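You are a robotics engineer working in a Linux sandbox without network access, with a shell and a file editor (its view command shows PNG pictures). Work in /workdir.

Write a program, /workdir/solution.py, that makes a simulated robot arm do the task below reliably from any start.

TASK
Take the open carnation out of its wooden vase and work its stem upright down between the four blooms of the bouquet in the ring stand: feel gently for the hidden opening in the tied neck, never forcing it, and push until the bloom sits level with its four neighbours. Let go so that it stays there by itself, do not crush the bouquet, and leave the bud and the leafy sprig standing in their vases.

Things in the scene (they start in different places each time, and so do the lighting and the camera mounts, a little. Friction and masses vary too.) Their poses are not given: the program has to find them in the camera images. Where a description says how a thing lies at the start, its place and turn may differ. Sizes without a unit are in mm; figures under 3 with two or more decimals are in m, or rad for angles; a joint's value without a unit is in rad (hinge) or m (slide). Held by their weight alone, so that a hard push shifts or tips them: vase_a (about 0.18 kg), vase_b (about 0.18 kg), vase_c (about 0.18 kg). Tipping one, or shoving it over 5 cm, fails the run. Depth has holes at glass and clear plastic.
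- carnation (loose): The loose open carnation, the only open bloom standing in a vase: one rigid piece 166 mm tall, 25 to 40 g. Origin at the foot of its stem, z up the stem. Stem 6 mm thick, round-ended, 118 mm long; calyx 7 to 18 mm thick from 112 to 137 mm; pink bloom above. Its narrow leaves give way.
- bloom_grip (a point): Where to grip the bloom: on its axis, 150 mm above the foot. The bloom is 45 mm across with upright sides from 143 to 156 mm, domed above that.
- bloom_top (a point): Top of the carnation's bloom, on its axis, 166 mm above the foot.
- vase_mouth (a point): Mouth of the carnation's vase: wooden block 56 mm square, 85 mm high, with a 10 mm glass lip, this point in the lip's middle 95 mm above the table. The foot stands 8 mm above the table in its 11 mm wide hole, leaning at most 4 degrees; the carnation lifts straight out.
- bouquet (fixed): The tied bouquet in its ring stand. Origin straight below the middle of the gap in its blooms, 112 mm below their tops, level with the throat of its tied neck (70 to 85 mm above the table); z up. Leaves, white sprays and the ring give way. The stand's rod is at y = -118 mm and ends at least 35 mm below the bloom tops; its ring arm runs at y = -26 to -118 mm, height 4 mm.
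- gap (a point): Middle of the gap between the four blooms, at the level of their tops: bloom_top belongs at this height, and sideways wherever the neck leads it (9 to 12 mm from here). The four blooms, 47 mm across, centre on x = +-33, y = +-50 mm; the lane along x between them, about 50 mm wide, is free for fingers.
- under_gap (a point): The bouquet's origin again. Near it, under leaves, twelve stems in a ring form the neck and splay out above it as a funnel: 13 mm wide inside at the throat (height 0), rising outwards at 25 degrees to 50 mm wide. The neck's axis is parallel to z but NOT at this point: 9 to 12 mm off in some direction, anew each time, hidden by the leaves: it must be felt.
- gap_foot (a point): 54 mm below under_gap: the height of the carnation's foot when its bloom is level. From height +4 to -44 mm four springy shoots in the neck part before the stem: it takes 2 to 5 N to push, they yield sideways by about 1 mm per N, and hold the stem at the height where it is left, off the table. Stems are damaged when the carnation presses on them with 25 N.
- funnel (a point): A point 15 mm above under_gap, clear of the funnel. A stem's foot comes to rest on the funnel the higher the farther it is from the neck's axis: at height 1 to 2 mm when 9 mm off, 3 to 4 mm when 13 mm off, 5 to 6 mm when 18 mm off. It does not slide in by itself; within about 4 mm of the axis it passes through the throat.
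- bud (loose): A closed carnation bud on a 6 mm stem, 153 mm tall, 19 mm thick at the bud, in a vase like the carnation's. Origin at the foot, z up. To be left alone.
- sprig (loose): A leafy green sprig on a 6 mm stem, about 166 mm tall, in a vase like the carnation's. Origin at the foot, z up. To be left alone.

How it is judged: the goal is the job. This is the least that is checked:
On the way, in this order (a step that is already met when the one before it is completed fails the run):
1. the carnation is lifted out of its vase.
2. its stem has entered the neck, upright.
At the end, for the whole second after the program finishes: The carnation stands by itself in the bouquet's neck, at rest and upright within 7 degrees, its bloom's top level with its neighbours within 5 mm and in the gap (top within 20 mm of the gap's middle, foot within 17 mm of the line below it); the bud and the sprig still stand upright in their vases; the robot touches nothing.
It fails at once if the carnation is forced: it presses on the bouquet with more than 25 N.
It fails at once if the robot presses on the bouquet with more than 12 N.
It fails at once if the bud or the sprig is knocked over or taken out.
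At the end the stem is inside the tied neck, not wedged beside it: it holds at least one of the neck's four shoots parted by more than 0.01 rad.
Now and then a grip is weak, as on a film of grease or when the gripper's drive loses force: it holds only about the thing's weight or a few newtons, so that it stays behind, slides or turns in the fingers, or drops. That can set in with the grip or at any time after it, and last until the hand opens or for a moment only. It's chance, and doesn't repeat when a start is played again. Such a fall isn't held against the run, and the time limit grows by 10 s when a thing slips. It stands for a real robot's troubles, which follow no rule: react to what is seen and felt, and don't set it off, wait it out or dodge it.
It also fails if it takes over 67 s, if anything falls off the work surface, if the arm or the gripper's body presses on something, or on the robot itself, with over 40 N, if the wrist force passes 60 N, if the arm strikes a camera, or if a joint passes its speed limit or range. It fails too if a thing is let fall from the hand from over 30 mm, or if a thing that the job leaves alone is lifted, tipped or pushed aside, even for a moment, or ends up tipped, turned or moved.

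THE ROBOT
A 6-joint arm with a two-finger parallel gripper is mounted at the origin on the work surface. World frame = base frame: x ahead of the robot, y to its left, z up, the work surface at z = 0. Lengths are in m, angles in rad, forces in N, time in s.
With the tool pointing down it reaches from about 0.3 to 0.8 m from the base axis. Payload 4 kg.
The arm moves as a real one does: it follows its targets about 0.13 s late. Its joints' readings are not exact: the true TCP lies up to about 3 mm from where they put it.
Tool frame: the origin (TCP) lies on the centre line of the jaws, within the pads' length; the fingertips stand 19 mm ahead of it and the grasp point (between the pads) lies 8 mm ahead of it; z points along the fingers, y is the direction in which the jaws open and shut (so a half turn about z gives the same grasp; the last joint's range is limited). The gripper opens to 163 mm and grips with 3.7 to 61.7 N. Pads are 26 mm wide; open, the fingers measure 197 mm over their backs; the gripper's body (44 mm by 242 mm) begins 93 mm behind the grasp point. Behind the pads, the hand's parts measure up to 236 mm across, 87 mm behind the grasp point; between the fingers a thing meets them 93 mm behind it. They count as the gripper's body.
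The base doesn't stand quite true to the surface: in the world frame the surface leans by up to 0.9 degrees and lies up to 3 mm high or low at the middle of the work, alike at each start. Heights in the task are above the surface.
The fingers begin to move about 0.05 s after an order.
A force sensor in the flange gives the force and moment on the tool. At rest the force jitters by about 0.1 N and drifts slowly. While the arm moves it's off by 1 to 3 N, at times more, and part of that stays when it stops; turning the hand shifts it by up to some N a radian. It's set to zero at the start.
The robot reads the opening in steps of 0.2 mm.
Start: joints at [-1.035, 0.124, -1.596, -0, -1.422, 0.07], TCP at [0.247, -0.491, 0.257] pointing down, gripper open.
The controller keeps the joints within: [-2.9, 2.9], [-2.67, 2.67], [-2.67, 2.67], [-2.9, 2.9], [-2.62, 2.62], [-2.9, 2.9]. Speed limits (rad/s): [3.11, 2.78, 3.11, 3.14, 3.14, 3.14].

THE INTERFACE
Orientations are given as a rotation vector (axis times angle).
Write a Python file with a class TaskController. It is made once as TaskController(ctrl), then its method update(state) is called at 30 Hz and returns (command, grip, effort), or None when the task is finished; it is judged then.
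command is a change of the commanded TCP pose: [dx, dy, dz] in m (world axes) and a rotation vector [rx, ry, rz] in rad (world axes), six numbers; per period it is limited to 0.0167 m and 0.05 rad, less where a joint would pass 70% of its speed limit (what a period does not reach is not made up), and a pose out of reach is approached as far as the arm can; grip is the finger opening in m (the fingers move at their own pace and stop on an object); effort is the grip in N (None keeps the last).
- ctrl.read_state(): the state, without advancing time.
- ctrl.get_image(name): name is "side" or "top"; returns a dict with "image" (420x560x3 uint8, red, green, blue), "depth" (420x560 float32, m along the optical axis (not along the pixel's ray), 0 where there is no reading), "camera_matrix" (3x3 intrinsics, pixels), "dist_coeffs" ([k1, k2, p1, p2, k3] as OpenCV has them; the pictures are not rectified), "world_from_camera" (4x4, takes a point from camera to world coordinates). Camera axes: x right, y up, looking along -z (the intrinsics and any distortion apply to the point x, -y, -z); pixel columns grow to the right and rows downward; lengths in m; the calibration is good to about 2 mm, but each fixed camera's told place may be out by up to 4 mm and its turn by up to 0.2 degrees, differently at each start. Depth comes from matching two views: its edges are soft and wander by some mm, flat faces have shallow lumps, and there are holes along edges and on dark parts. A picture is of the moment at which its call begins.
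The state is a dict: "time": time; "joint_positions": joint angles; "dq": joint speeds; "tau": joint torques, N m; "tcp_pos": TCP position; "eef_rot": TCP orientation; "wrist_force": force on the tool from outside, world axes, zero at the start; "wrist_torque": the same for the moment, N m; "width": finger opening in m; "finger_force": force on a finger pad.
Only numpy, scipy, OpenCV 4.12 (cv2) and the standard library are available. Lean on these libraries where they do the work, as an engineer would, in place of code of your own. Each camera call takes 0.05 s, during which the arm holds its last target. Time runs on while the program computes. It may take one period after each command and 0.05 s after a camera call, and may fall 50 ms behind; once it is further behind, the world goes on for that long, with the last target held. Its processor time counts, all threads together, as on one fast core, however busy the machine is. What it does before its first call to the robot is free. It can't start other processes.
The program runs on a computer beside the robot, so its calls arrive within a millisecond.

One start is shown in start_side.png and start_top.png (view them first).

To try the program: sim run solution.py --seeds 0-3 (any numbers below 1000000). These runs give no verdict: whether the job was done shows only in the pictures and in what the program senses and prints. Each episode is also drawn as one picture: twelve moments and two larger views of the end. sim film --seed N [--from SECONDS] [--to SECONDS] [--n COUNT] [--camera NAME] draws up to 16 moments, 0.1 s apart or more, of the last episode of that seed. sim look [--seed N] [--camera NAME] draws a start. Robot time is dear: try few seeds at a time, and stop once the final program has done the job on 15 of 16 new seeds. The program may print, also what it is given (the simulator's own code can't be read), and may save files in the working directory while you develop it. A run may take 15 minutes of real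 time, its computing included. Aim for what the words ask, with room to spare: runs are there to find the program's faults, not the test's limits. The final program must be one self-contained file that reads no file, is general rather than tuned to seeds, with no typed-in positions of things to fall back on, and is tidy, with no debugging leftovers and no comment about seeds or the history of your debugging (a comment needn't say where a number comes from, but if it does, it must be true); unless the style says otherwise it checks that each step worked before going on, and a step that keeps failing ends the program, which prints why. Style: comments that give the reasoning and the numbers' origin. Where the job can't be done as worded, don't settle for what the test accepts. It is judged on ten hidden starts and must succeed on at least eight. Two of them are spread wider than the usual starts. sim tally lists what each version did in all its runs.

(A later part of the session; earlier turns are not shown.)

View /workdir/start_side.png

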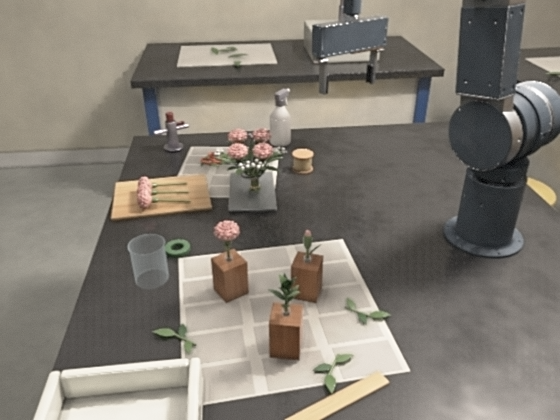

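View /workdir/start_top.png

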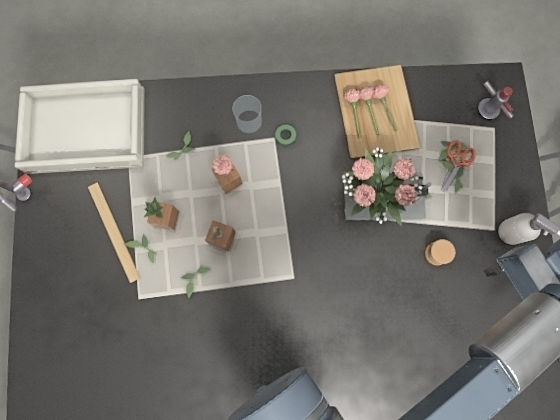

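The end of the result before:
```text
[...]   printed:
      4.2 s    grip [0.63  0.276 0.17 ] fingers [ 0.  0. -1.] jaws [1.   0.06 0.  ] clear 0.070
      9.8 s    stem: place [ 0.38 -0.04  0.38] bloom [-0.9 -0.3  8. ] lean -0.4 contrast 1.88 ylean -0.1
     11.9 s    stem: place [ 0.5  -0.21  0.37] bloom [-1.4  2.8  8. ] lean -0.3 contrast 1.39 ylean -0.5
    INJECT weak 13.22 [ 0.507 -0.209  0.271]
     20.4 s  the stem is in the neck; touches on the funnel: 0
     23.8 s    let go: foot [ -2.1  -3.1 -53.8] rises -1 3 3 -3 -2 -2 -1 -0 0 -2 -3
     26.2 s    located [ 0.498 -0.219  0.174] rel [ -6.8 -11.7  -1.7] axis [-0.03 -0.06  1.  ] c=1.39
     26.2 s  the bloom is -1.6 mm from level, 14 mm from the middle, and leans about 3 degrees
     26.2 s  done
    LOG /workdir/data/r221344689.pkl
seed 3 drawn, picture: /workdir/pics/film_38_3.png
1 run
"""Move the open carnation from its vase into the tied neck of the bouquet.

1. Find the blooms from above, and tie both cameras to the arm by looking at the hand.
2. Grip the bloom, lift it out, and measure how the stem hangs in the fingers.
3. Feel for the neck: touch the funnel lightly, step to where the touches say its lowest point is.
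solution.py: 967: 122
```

```bash
cd /workdir; . dev/fn.sh; mk weak; cat >> dev/run.py <<'E'
_fn=TaskController.find_neck
def _f2(s):
    if 't' not in s.inj: s.neck=np.array([.007,-.008,0])
    r=yield from _fn(s)
    if not r: s.neck=None
    return r
TaskController.find_neck=_f2
E
sim run dev/run.py --seeds 3
```

```bash
cd /workdir; wc -l solution.py; sed -n '425,1000p' solution.py | head -330
```

```bash
cd /workdir; sed -n '755,1100p' solution.py
```

```text
seed 3: ran (27.93 s)
  peaks (forces smoothed over 0.04 s; joint_speed as a share of its limit): {'wrist_N': 4.58, 'joint_speed': 0.41}
  printed:
      4.2 s    grip [0.63  0.276 0.17 ] fingers [ 0.  0. -1.] jaws [1.   0.06 0.  ] clear 0.070
      9.8 s    stem: place [ 0.38 -0.04  0.38] bloom [-0.9 -0.3  8. ] lean -0.4 contrast 1.88 ylean -0.1
     11.9 s    stem: place [ 0.5  -0.21  0.37] bloom [-1.4  2.8  8. ] lean -0.3 contrast 1.39 ylean -0.5
    INJECT weak 13.18 [ 0.513 -0.215  0.274]
     20.6 s  the stem is in the neck; touches on the funnel: 0
     23.9 s    let go: foot [  1.2 -11.4 -53.8] rises -1 3 3 -2 -1 -5 -1 -0 0 0 0
     26.3 s    located [ 0.505 -0.222  0.174] rel [ -0.7 -15.3  -1.6] axis [-0.02 -0.05  1.  ] c=1.39
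     26.3 s  the bloom is -1.5 mm from level, 15 mm from the middle, and leans about 3 degrees
     26.3 s  done
    LOG /workdir/data/r221481483.pkl
seed 3 drawn, picture: /workdir/pics/film_39_3.png
1 run
```

```text
1021 solution.py
        origin = top.camera.origin
        glass = [origin + rays * ((h - self.height(origin)) / (rays @ self.up))[:, None] for h in (0.02, 0.07, 0.12)]
        return np.vstack([solid, *glass])


# ---------------------------------------------------------------- feeling

def likeliest_neck(touches):
    """Where the neck's axis most likely is, from under_gap, given (foot, lean of the force) at each touch.

    The cost is minus twice the log-likelihood of each spot on a half-millimetre grid.
    """
    steps = np.arange(-0.018, 0.0181, 0.0005)
    spots = np.reshape(np.meshgrid(steps, steps), (2, -1)).T
    cost = ((np.linalg.norm(spots, axis=1) - 0.0105) / 0.003) ** 2      # 9 to 12 mm off, seen to 3 mm
    misfits = []
    for foot, lean in touches:
        towards = spots - foot[:2]
        distance = np.linalg.norm(towards, axis=1) + 1e-9
        # The task's figures for the funnel: 1.5 mm high at 9 mm off, and 4 mm more in the next 9.
        misfits.append(foot[2] - (0.0015 + 0.45 * (distance - 0.009)))
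        cost += 20 * (distance < 0.004)         # there it would have passed
        # The slope pushes the foot towards the axis, by up to tan 25 degrees = 0.47 of the load.
        # A small lean says little: in a groove between two stems it may point anywhere.
        trust = np.clip(np.linalg.norm(lean) / 0.3, 0, 1)
        cost -= 12 * trust * (towards @ limited(lean[:2] / 0.3, 1)) / distance
    # The throat's height is seen to 2.5 mm, alike for all touches; the ribs add 1 mm to each.
    shared = np.sum(misfits, axis=0) / (len(touches) + (0.001 / 0.0025) ** 2)
    cost += (((misfits - shared) / 0.001) ** 2).sum(axis=0) + (shared / 0.0025) ** 2
    return np.r_[spots[cost.argmin()], 0]


# ---------------------------------------------------------------- acting

class TaskController:
    """The job is written as generators, which yield the next target pose once per period."""

    def __init__(self, ctrl):
        self.ctrl = ctrl
        self.state = ctrl.read_state()
        self.target, self.rotation = self.tcp.copy(), self.hand
        self.home = (self.target, self.rotation)        # from here the arm hides nothing from the cameras
        self.opening, self.effort = OPEN, EFFORT
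        self.holding, self.slack = False, 0.0           # slack: how long the pads have felt nothing
        self.bloom_in_hand, self.axis_in_hand = GRASP_AHEAD * Z, -Z
        self.renewals = 0                               # of the present grip
        self.wrenches, self.zero = deque(maxlen=9), np.zeros(6)
        self.neck = None                                # from under_gap, once it has been felt
        self.top = self.side = self.scene = None
        self.steps = self.job()

    def update(self, state):
        self.state = state
        self.wrenches.append(np.r_[state["wrist_force"], state["wrist_torque"]])
        try:
            target, rotation = next(self.steps)
        except StopIteration:
            return None
        except Failure as reason:
            self.say(f"giving up: {reason}")
            return None
        command = np.r_[target - self.target, (rotation * self.rotation.inv()).as_rotvec()]
        self.target, self.rotation = target, rotation
        return command, self.opening, self.effort

    def say(self, text):
        print(f"{self.state['time']:5.1f} s  {text}")

    # ------------------------------------------------------------ the job

    def job(self):
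        self.top, self.side = Camera(self.ctrl, "top"), Camera(self.ctrl, "side")
        yield from self.survey()
        yield from self.line_up()
        scene = self.scene
        top, bloom, axis, in_neck = scene.top, scene.bloom, scene.up, False
        for _ in range(6):
            try:
                if in_neck:
                    yield from self.grip_in_neck(bloom, axis)
                else:
                    yield from self.pick(top, bloom, axis)
                    yield from self.insert()
                # Otherwise the neck holds the stem part of the way in, for a better grip to finish.
                if self.fits_lane:
                    yield from self.push_home()
                yield from self.wait(0.3)       # for the arm to come to rest
            except Slip as slip:
                self.say(slip)
            yield from self.let_go()
            top, bloom, axis, in_neck = self.locate()
            if in_neck and self.in_place(bloom, axis):
                self.say("done")
                return
        raise Failure("the carnation is not in place after six grips")

    def in_place(self, bloom, axis):
        """Whether the carnation stands well inside the task's 5 mm, 20 mm and 7 degrees."""
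        scene = self.scene
        level = (bloom - scene.middle) @ scene.up
        aside = np.linalg.norm(bloom - scene.middle - level * scene.up)
        lean = np.degrees(np.arccos(min(axis @ scene.up, 1)))
        self.say(f"the bloom is {level * 1e3:+.1f} mm from level, {aside * 1e3:.0f} mm from the middle, "
                 f"and leans about {lean:.0f} degrees")
        # The margins cover the measurement's error (some 1 mm and 1.5 degrees). Another go takes up to
        # 12 of the 67 s: with no time left for one, the task's own limits decide.
        limits = (0.003, 0.017, 5) if self.state["time"] < 54 else (0.005, 0.020, 7)
        return np.all(np.array([abs(level), aside, lean]) < limits)

    def survey(self):
        """Find the bouquet and the carnation. If that fails, swing the arm further out of view and look again."""
        try:
            self.scene = Scene(self.top, self.side)
        except Failure as reason:
            self.say(f"{reason}: moving the arm aside")
            swing = Rotation.from_rotvec(np.copysign(0.3, self.target[1]) * Z)
            self.home = (swing.apply(self.target), swing * self.rotation)
            yield from self.move(*self.home, settle=0.3)
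            self.scene = Scene(self.top, self.side)

    def line_up(self):
        """Hover over the carnation, broadside to the side camera, and correct both cameras' places."""
        scene = self.scene
        above = scene.bloom + 0.05 * scene.up
        across = np.cross(Z, self.side.sight(above))
        rotation = self.easiest(above, [hand_rotation(-scene.up, sign * across) for sign in (1, -1)])
        yield from self.move(scene.at_height(above, self.travel_height), rotation)
        yield from self.move(above, settle=0.3)
        view = self.side.look(2)
        self.side.origin -= hand_offset(view, self.tcp, self.hand)
        seen = bloom_centre(view, scene.bloom)
        if seen is None:
            raise Failure("the side camera does not see the carnation")
        # Across its line of sight the side camera is now good to a pixel; along it, only a little
        # better than the top one.
        error = flat(seen - scene.bloom)
        scene.shift(0.6 * error + 0.4 * (error @ across) * across)

    def locate(self):
        """Look for the loose carnation: the top view, its bloom, its axis, and whether the neck holds it."""
        scene = self.scene
        top, side = self.top.look(5), self.side.look(2)
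        bloom, seen_in = scene.find_carnation(top, side)
        if np.linalg.norm(bloom - scene.bloom) < 0.015:
            return top, bloom, scene.up, False
        if self.neck is not None:
            stem = bloom - scene.throat - scene.upright.apply(self.neck + SHOOTS_MIDDLE * Z)
            foot = SHOOTS_MIDDLE + np.linalg.norm(stem) - BLOOM_AT
            # Leaning less than 20 degrees, with the foot under the throat, it can only be in the neck.
            if unit(stem) @ scene.up > 0.94 and FOOT_LEVEL - 0.025 < foot < 0:
                return top, bloom, unit(stem), True
        self.say("the carnation has fallen")
        return top, *scene.fallen_pose(bloom, seen_in, top, side), False

    # ------------------------------------------------------------ gripping

    def choose_grip(self, obstacles, bloom, axis, way_out):
        """The hand's pose for gripping the bloom: as nearly along the stem as reach and room allow."""
        scene = self.scene
        standing = axis @ scene.up > 0.98
        # Standing, close the jaws in the direction that is best seen; else keep them level.
        level_jaws = unit(np.cross(axis, self.side.sight(bloom) if standing else Z))
        options = []
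        # The jaws are spun about the stem, and the fingers bent away from its line.
        spins = (0, -0.4, 0.4, -0.8, 0.8, -1.2, 1.2, 1.6)
        for spin, bend in itertools.product(spins, (0, 0.3, 0.6, 0.75, MOST_BEND, 1.2, 1.45, 1.75, 2.0)):
            jaws = Rotation.from_rotvec(spin * axis).apply(level_jaws)
            fingers = min((Rotation.from_rotvec(s * bend * jaws).apply(-axis) for s in (1, -1)), key=lambda f: f[2])
            # Off the stem's line, grip 3 mm high: the pads' corners then come lower than their tips.
            tcp = bloom - GRASP_AHEAD * fingers + 0.003 * (bend > 0) * scene.up
            rotations = [hand_rotation(fingers, sign * jaws) for sign in (1, -1)]
            corners = tcp + rotations[0].apply(
                [[x * PAD_WIDTH / 2, y * (OPEN / 2 + FINGER_THICK), TIPS_AHEAD] for x in (1, -1) for y in (1, -1)])
            # The fingers point at least 35 degrees down, which keeps the hand's body off the table.
            if fingers[2] < -0.57 and scene.height(corners).min() > 0.004:
                options.append((abs(spin) + 2 * bend, tcp, rotations))
        # The first grip with 12 mm of room all round, else the one with the most.
        best, most_room = None, 0.0
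        for _, tcp, rotations in sorted(options, key=lambda option: option[0]):
            rotations = [r for r in rotations if self.can_lower_to(tcp, r)]
            room = hand_clearance(obstacles, tcp, rotations[0], way_out) if rotations else 0.0
            if room > most_room:
                best, most_room = (tcp, self.easiest(tcp, rotations)), room
            if room > 0.012:
                break
        if best is None:
            raise Failure("there is no room to grip the carnation")
        return best

    def grip(self, tcp, rotation, bloom, axis, way_out):
        """Come down over the bloom and close on it."""
        near = tcp + 0.04 * way_out
        if np.linalg.norm(flat(near - self.target)) > 0.02:
            yield from self.move(self.scene.at_height(near, self.travel_height), rotation)
        yield from self.move(near, rotation, speed=0.3)
        yield from self.move(tcp, speed=0.08, settle=0.3)
        self.tare()
        # Close softly first, so that a bloom off centre is nudged over and its vase is not.
        self.effort = 8.0
        yield from self.close()
        yield from self.wait(0.15)
        self.effort, self.holding = EFFORT, True
        yield from self.wait(0.15)
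        # The jaws bring the carnation into their mid-plane, or nearly.
        self.bloom_in_hand = rotation.inv().apply(bloom - tcp) * [1, 0, 1]
        self.axis_in_hand = unit(rotation.inv().apply(axis) * [1, 0, 1])
        self.renewals = 0

    def close(self):
        self.opening = 0.02
        for _ in range(15):
            yield from self.wait(DT)
            if self.state["finger_force"] > 2:
                return

    def pick(self, top, bloom, axis):
        """Take the carnation from its vase, or from where it fell, in a grip that can hold it upright."""
        scene = self.scene
        obstacles = scene.obstacles(top, bloom, axis)
        standing = axis @ scene.up > 0.7
        way_out = axis if standing else scene.up
        yield from self.grip(*self.choose_grip(obstacles, bloom, axis, way_out), bloom, axis, way_out)
        yield from self.lift(way_out, standing)
        if self.axis_in_hand @ -Z < np.cos(MOST_BEND + 0.05):
            self.say("laying the carnation down for a better grip")
            bloom, axis, laying, gripping = self.resting_place(obstacles)
            yield from self.move(scene.at_height(laying[0], self.travel_height), laying[1])
            yield from self.move(laying[0], speed=0.3, settle=0.25)
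            self.holding, self.opening = False, OPEN
            yield from self.wait(0.3)
            yield from self.grip(*gripping, bloom, axis, scene.up)
            yield from self.lift(scene.up, False)

    def lift(self, way_out, standing):
        """Try the grip with a short lift, while a slip still does no harm, then take the carnation up."""
        start, trial = self.target, 0.02
        yield from self.move(start + trial * way_out, speed=0.08, settle=0.2)
        sag = np.clip(-np.nan_to_num(self.bloom_rise()), 0, trial) if standing else 0.0
        # On its upright sides the bloom measures 44 mm; a fallen one may be caught by its dome.
        by_dome = not standing and self.state["width"] < 0.043
        if sag > 0.007 or by_dome or self.state["finger_force"] < EFFORT / 2:
            yield from self.move(start + (sag + 0.003) * way_out, speed=0.08, settle=0.15)
            raise Slip("the grip is weak")
        if standing:
            yield from self.move(start + 0.10 * way_out, speed=0.25)        # the vase's hole is 87 mm deep
        high = self.scene.at_height(self.target, self.carry_height if standing else self.travel_height)
        # Far out the arm cannot rise that high without coming in a little.
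        nearer = (high - back * unit(flat(high)) for back in np.arange(0, 0.06, 0.01))
        yield from self.move(next((p for p in nearer if reachable(p, self.rotation)), high), speed=0.35)

    def resting_place(self, obstacles):
        """The nearest way to lay the held carnation on bare table so that it can be gripped at a slant:
        its bloom, its axis, the hand's pose for laying it down and the one for gripping it again."""
        scene = self.scene
        now = self.rotation.apply(self.axis_in_hand)
        height = BLOOM_RADIUS + 0.003       # it is let go just above the table
        options = itertools.product(work_places(), np.arange(-3, 3.1, 0.5))
        for place, swing in sorted(options, key=lambda o: np.linalg.norm(flat(o[0] - self.target)) + 0.1 * abs(o[1])):
            bloom, axis = scene.at_height(place, height), lying_axis(height, np.arctan2(now[1], now[0]) + swing)
            stem = bloom - np.outer(np.linspace(0, BLOOM_AT, 5), axis)
            if np.linalg.norm(flat(obstacles[:, None] - stem), axis=-1).min() < 0.05:
                continue
            along = hand_rotation(-axis, np.cross(axis, Z) * np.sign(self.rotation.apply(Y) @ np.cross(now, Z)))
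            bend = turn(self.axis_in_hand, -Z)
            held, slanted = along * bend, along * Rotation.from_rotvec(0.7 * unit(bend.as_rotvec()))
            poses = (bloom - held.apply(self.bloom_in_hand), held), (bloom - slanted.apply(GRASP_AHEAD * Z), slanted)
            if all(self.can_lower_to(*pose) and hand_clearance(obstacles, *pose, Z) > 0.025 for pose in poses):
                return bloom - 0.003 * scene.up, axis, *poses
        raise Failure("there is no room to lay the carnation down")

    def grip_in_neck(self, bloom, axis):
        """Grip the carnation where it stands in the bouquet, fingers in the lane."""
        scene = self.scene
        # The lane leaves the fingers 13 mm to each side: keep them within 7 mm of its middle,
        # as far as the bloom then still sits within 6 mm of the pads' middle.
        across = np.cross(scene.up, scene.lane)
        off = (bloom - scene.middle) @ across
        tcp = bloom + GRASP_AHEAD * axis + np.clip(np.clip(off, -0.007, 0.007) - off, -0.006, 0.006) * across
        rotation = self.easiest(tcp, [hand_rotation(-axis, sign * scene.lane) for sign in (1, -1)])
        yield from self.grip(tcp, rotation, bloom, axis, axis)

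    def renew_grip(self):
        """Open and close at once, a little wider each time it is needed. The foot rests on the bouquet,
        and in a tenth or two of a second a stem this long hardly starts to topple."""
        if self.renewals == 3:
            raise Failure("the bloom keeps sliding in the fingers")
        self.say("the bloom slides in the fingers: gripping it anew")
        self.opening = 0.06
        yield from self.wait((2 + self.renewals) * DT)
        self.opening = 0.02
        self.renewals += 1
        yield from self.wait(0.4)
        self.measure_seat()

    def let_go(self):
        """Open, rise straight out from between the blooms, and clear the cameras' view."""
        self.holding, self.opening = False, 0.06
        yield from self.wait(0.35)
        if self.scene.height(self.target) < self.travel_height:
            yield from self.move(self.scene.at_height(self.target, self.travel_height), speed=0.25)
        self.opening = OPEN
        yield from self.move(*self.home, settle=0.2)

    # ------------------------------------------------------------ the carnation in the hand

    def stem_upright(self, jaws):
        """The hand's two rotations that have the stem upright and the jaws along a line."""
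        bend = turn(self.axis_in_hand, -Z)
        return [hand_rotation(-self.scene.up, sign * jaws) * bend for sign in (1, -1)]

    def viewing_pose(self, skip):
        """A pose on the way to the bouquet, over bare table, a quarter turn from the one over the bouquet.
        So many of the best places are skipped, to get another background."""
        scene = self.scene
        coloured = abs(scene.side.green()) > 0.025
        points = scene.top.points(np.s_[::3, ::3])
        things = points[abs(scene.height(points) - 0.13) < 0.09]

        def cost(place):
            detour = np.linalg.norm(flat(place - self.target)) + np.linalg.norm(flat(place - scene.middle))
            clutter = coloured[self.side.window(place - 0.1 * Z, 0.06)].mean()
            room = np.linalg.norm(flat(things - place), axis=1).min()
            # In metres of detour: a plain background, and nothing within 120 mm for a dropped flower to hit.
            return detour + 2 * clutter + 4 * max(0.12 - room, 0)

        for place in sorted((scene.at_height(p, self.carry_height) for p in work_places()), key=cost)[skip:]:
            rotations = [r for r in self.stem_upright(np.cross(scene.up, scene.lane)) if reachable(place, r)]
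            if rotations:
                return place, self.easiest(place, rotations)
        raise Failure("the carnation cannot be held upright")
```

```text

    def measure_stem(self):
        """Find how the upright stem hangs, across the side camera's line of sight; False if it is not seen.

        The bloom may be off centre, the stem leans as it did in the vase, and each degree moves the foot
        by 2.6 mm.
        """
        evidence = self.side.look(2).stem_evidence(self.scene.side)
        bloom, axis = self.bloom_in_hand, self.axis_in_hand
        aside = unit(np.cross(axis, self.hand.inv().apply(self.side.sight(self.tcp))))

        def pose(shift, lean):
            return (bloom + np.multiply.outer(shift, aside),
                    np.multiply.outer(np.cos(lean), axis) + np.multiply.outer(np.sin(lean), aside))

        def score(shift, lean):
            blooms, axes = pose(shift, lean)
            # Of two lines that fit alike, take the one that needs the smaller shift.
            return stem_scores(self.side, evidence, self.tcp + self.hand.apply(blooms), self.hand.apply(axes)) \
                - (shift / 0.05) ** 2

        best, contrast = grid_search(score, (0, 0), (0.012, 0.6), (7, 41))
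        seen = contrast > 0.35      # stems in sample pictures scored 0.7 to 2.6
        if seen:
            self.bloom_in_hand, self.axis_in_hand = pose(*best)
        return seen

    def bloom_rise(self):
        """How much higher than expected the side camera sees the held bloom; NaN if it does not see it."""
        expected = self.tcp + self.hand.apply(self.bloom_in_hand)
        view = self.side.look()
        for rise in (0, 0.015, -0.015):
            seen = bloom_centre(view, expected + rise * Z, self.scene.neighbours)
            if seen is not None:
                # The direction is surer than the depth: follow the ray to where the hand is.
                ray, sight = seen - self.side.origin, self.side.sight(expected)
                seen = self.side.origin + ray * ((expected - self.side.origin) @ sight) / (ray @ sight)
                return (seen - expected) @ self.scene.up
        return np.nan

    def measure_seat(self):
        """Find how far up or down the pads the bloom sits: a weak moment lets it slide."""
        rises = [r for r in (self.bloom_rise(), self.bloom_rise()) if np.isfinite(r)]
        if rises:
            self.bloom_in_hand = self.bloom_in_hand + np.mean(rises) * self.axis_in_hand

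    # ------------------------------------------------------------ into the neck

    def insert(self):
        """Bring the stem into the neck, upright, until the neck holds it."""
        scene = self.scene
        above = scene.at_height(scene.middle, self.carry_height)
        skip = 0
        for _ in range(3):
            yield from self.move(*self.viewing_pose(skip), settle=0.3)
            if not self.measure_stem():
                skip += 15
                continue
            # A slanting hand leans away from the side camera if it can, so as not to hide the bloom.
            rotations = [r for r in self.stem_upright(scene.lane) if reachable(above, r)]
            open_to_view = [r for r in rotations if r.apply(Z) @ self.side.sight(above) < 0.3]
            rotation = self.easiest(above, open_to_view or rotations)
            yield from self.move(above - flat(rotation.apply(self.foot_in_hand)), rotation, settle=0.3)
            self.measure_stem()     # the lean along the jaws is small: if it is not seen, the touches make up for it
            self.measure_seat()
            if (yield from self.find_neck()):
                return
            self.say("drawing the stem out to measure it again")
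            yield from self.move(self.target + (FOOT_CLEAR - self.foot[2]) * scene.up, speed=0.04)
            yield from self.move(scene.at_height(self.target, self.carry_height), speed=0.15)
        raise Failure("three times the stem was not seen in the hand or did not find the neck")

    def find_neck(self):
        """Touch the funnel until the foot passes the throat, and go on into the shoots; False if it does not."""
        spot = np.zeros(3) if self.neck is None else self.neck
        upright = turn(self.rotation.apply(self.axis_in_hand), self.scene.up) * self.rotation
        yield from self.place_foot(spot + FOOT_CLEAR * Z, upright, speed=0.15, settle=0.45)
        self.tare()
        touches, renewed = [], False
        while len(touches) < 8:
            # Fingers that reach further past the bloom must stop sooner, to stay above the neighbours.
            goal = min(FOOT_HELD + max(GRASP_AHEAD - self.bloom_in_hand[2] - 0.004, 0), SHOOTS_MIDDLE)
            # 4 N is more than the shoots resist at their mouth. Should they be stiff, later touches press
            # harder, but never with a third of what damages stems.
            outcome = yield from self.press(goal, 4 + 0.5 * len(touches), watch=True)
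            if outcome == "slid":
                yield from self.renew_grip()
                renewed = True
                continue
            if outcome == "arrived" or self.foot[2] < FOOT_ENTERED:
                # The neck is at most 12 mm off; 7 mm more is for the cameras' error and the throat's play.
                entered = outcome == "arrived" and np.linalg.norm(flat(self.foot)) < 0.019
                if entered:
                    self.note_neck()
                    self.say(f"the stem is in the neck; touches on the funnel: {len(touches)}")
                return entered
            if renewed:
                return False        # the stem may have turned as it slid, so touches would mislead
            yield from self.wait(0.2)       # the sideways force takes this long to build up
            foot, (pull, push) = self.foot, self.force_on_foot()
            touches.append((foot, pull / max(push, 3.0)))
            spot = likeliest_neck(touches)
            # Step with the foot lifted, by enough to clear the slope even if the step leads uphill.
            height = foot[2] + 0.002 + 0.4 * np.linalg.norm(flat(spot - foot))
            yield from self.place_foot(flat(foot) + height * Z, self.rotation, settle=0.2)
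            yield from self.place_foot(spot + height * Z, self.rotation, settle=0.1)
        return False

    def note_neck(self):
        """Remember the neck's place: midway between where it is felt and 10.5 mm off in that direction."""
        felt = self.scene.upright.inv().apply(self.pivot - self.scene.throat)
        self.neck = (flat(felt) + 0.0105 * unit(flat(felt))) / 2

    def push_home(self):
        """Push the stem down the neck until the bloom is level, or draw it up if it is too deep."""
        scene = self.scene
        # With the neck 12 mm off, the fingers and the bloom clear the neighbours by under 2 mm.
        # Leaning inwards by a quarter of the offset (1.5 degrees) adds 3 mm to that.
        leaning = unit(scene.up - 0.25 * limited(self.neck, 0.012) / (BLOOM_AT + FOOT_LEVEL - SHOOTS_MIDDLE))
        swing, pivot = turn(self.rotation.apply(self.axis_in_hand), leaning), self.pivot
        yield from self.move(pivot + swing.apply(self.target - pivot), swing * self.rotation, speed=0.05, settle=0.15)
        if self.foot[2] < FOOT_LEVEL:
            yield from self.move(self.target + (FOOT_LEVEL - self.foot[2]) * scene.up, speed=0.01)
        elif (yield from self.press(FOOT_LEVEL, PUSH_LIMIT)) == "stopped":
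            self.say("something resists the push")
            yield from self.move(self.target + 0.002 * scene.up)
            return
        self.note_neck()

    def press(self, goal, touch, watch=False):
        """Lower the foot to a height above the throat, yielding sideways to whatever it meets.

        Returns "arrived"; or "stopped" as soon as the funnel resists with the force of a touch, or anything
        deeper with PUSH_LIMIT; or, if the side camera is to watch, "slid" when the bloom moves up the
        fingers instead of the foot going down.
        """
        up, jaws = self.scene.up, self.rotation.apply(Y)
        # Below this the sideways force is noise; with a slanting hand, 1 N of error in the push adds to it.
        lever = self.rotation.apply(self.foot_in_hand + SENSOR_BEHIND * Z)
        noise = 0.08 + np.linalg.norm(flat(lever)) / abs(lever[2])
        next_look = 0.005
        while True:
            height = self.foot[2]
            left = height + (self.target - self.tcp) @ up - goal
            if left < 1e-4:
                return "arrived"
            pull, push = self.force_on_foot()
            limit = touch if height > FOOT_ENTERED else PUSH_LIMIT
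            if push > limit:
                return "stopped"
            if watch and height < next_look:
                next_look = height - 0.004
                # A reading is good to about 2 mm, so two in a row over 6 mm are a slide. Lower down the
                # neighbours hide the bloom's underside, and it seems up to 8 mm higher than it is.
                most = 0.006 + 0.35 * max(FOOT_ENTERED - height, 0)
                if self.bloom_rise() > most and self.bloom_rise() > most:
                    return "slid"
            # The grip is stiff along the jaws (about 1 N/mm at the foot) and soft across them (0.2 N/mm):
            # 3 and 10 mm/s per N follow the pull in half a second, slowly enough for the arm's lag.
            pull = pull - limited(pull, noise)
            sideways = limited(0.010 * pull - 0.007 * (pull @ jaws) * jaws, 0.006)
            # The arm goes on for 0.13 s after a touch: 5 mm/s where the funnel may be, 10 mm/s with the
            # fingers between the blooms, else 15 mm/s, and slower as the force builds up.
            speed = np.interp(height, [FOOT_HELD - 0.003, FOOT_HELD, FOOT_ENTERED - 0.002, -0.006, 0.009, FOOT_CLEAR],
                              [0.010, 0.015, 0.015, 0.005, 0.005, 0.015])
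            down = min(speed * min(1 - 0.7 * push / limit, 1), left / DT)
            yield from self.step(self.target + (sideways - down * up) * DT, self.rotation)

    def place_foot(self, place, rotation, **how):
        """Move the foot to a place measured from under_gap."""
        foot = self.scene.throat + self.scene.upright.apply(place)
        yield from self.move(foot - rotation.apply(self.foot_in_hand), rotation, **how)

    def tare(self):
        self.zero = np.mean(self.wrenches, axis=0)

    def force_on_foot(self):
        """The sideways pull and the upward push. The pull comes from the moment, which over this
        lever is some ten times less noisy than the force reading."""
        wrench = np.mean(list(self.wrenches)[-2:], axis=0) - self.zero
        lever = self.hand.apply(self.foot_in_hand + SENSOR_BEHIND * Z)
        push = wrench[2]
        return np.array([wrench[4] + lever[0] * push, lever[1] * push - wrench[3], 0]) / lever[2], push

    # ------------------------------------------------------------ where things are

    @property
    def tcp(self):
        return self.state["tcp_pos"]

    @property
    def hand(self):
        return Rotation.from_rotvec(self.state["eef_rot"])

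    @property
    def foot_in_hand(self):
        return self.bloom_in_hand - BLOOM_AT * self.axis_in_hand

    @property
    def foot(self):
        """The held carnation's foot, measured from under_gap."""
        return self.scene.upright.inv().apply(self.tcp + self.hand.apply(self.foot_in_hand) - self.scene.throat)

    @property
    def pivot(self):
        """The point of the held stem that is in the middle of the shoots."""
        return self.tcp + self.hand.apply(self.foot_in_hand + (SHOOTS_MIDDLE - self.foot[2]) * self.axis_in_hand)

    @property
    def fits_lane(self):
        """Whether the fingers can go down between the neighbours: not if they slant by over 0.15 rad,
        reach 8 mm too far past the bloom, or sit unknown after a slide."""
        return self.axis_in_hand @ -Z > np.cos(0.15) and self.bloom_in_hand[2] > GRASP_AHEAD - 0.008 and not self.renewals

    @property
    def travel_height(self):
        """Of the TCP: the fingertips pass 15 mm over a carnation that stands on the funnel."""
        return self.scene.height(self.scene.throat) + LENGTH + TIPS_AHEAD + 0.015

    @property
    def carry_height(self):
        """Of the TCP: the held carnation's foot passes 25 mm over the bouquet, the tallest of the flowers."""
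        return self.scene.height(self.scene.throat) + THROAT_DEPTH + 0.025 + BLOOM_AT + GRASP_AHEAD

    # ------------------------------------------------------------ moving

    def easiest(self, tcp, rotations):
        """Of the rotations that can be reached at a place, the one that turns the wrist least."""
        now = joints_for(self.target, self.rotation)
        rotations = [r for r in rotations if reachable(tcp, r)]
        if not rotations:
            raise Failure("the place is out of reach")
        return min(rotations, key=lambda r: abs(joints_for(tcp, r) - now)[3:].sum())

    def can_lower_to(self, tcp, rotation):
        return reachable(tcp, rotation) and reachable(self.scene.at_height(tcp, self.travel_height), rotation)

    def step(self, target, rotation):
        yield target, rotation
        # A weak drive may be slow to close the empty fingers, so no force for a third of a second counts too.
        self.slack = self.slack + DT if self.holding and self.state["finger_force"] < 0.05 else 0.0
        if self.holding and (self.state["width"] < 1.6 * BLOOM_RADIUS or self.slack > 0.35):
            raise Slip("the bloom is no longer between the fingers")

    def wait(self, seconds):
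        for _ in range(round(seconds / DT)):
            yield from self.step(self.target, self.rotation)

    def move(self, target, rotation=None, speed=0.45, settle=0.0):
        """Move in a straight line. The hand turns as if the joints moved evenly, so none passes its range."""
        start, start_rotation = self.target, self.rotation
        q0, q1 = joints_for(start, start_rotation), joints_for(target, start_rotation if rotation is None else rotation)

        def pose(u):
            return start + u * (target - start), start_rotation if rotation is None else rotation_at(q0 + u * (q1 - q0))

        # What a period does not reach is lost, so stay under the controller's limits of 1.5 rad/s for the
        # hand and 1.9 rad/s for a joint. The smooth step peaks at 1.5 times its mean speed; the last term
        # keeps its acceleration under 1.5 m/s2.
        poses = [pose(u) for u in np.linspace(0, 1, 9)]
        turning = 8 * max((b[1] * a[1].inv()).magnitude() for a, b in zip(poses, poses[1:]))
        joint_travel = 8 * abs(np.diff([joints_for(*p) for p in poses], axis=0)).max()
        distance = np.linalg.norm(target - start)
        seconds = max(1.5 * max(distance / speed, turning / 1.4, joint_travel / 1.8), 2 * np.sqrt(distance))
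        for u in np.linspace(0, 1, int(seconds / DT) + 2)[1:]:
            yield from self.step(*pose(u * u * (3 - 2 * u)))
        yield from self.wait(settle)
```

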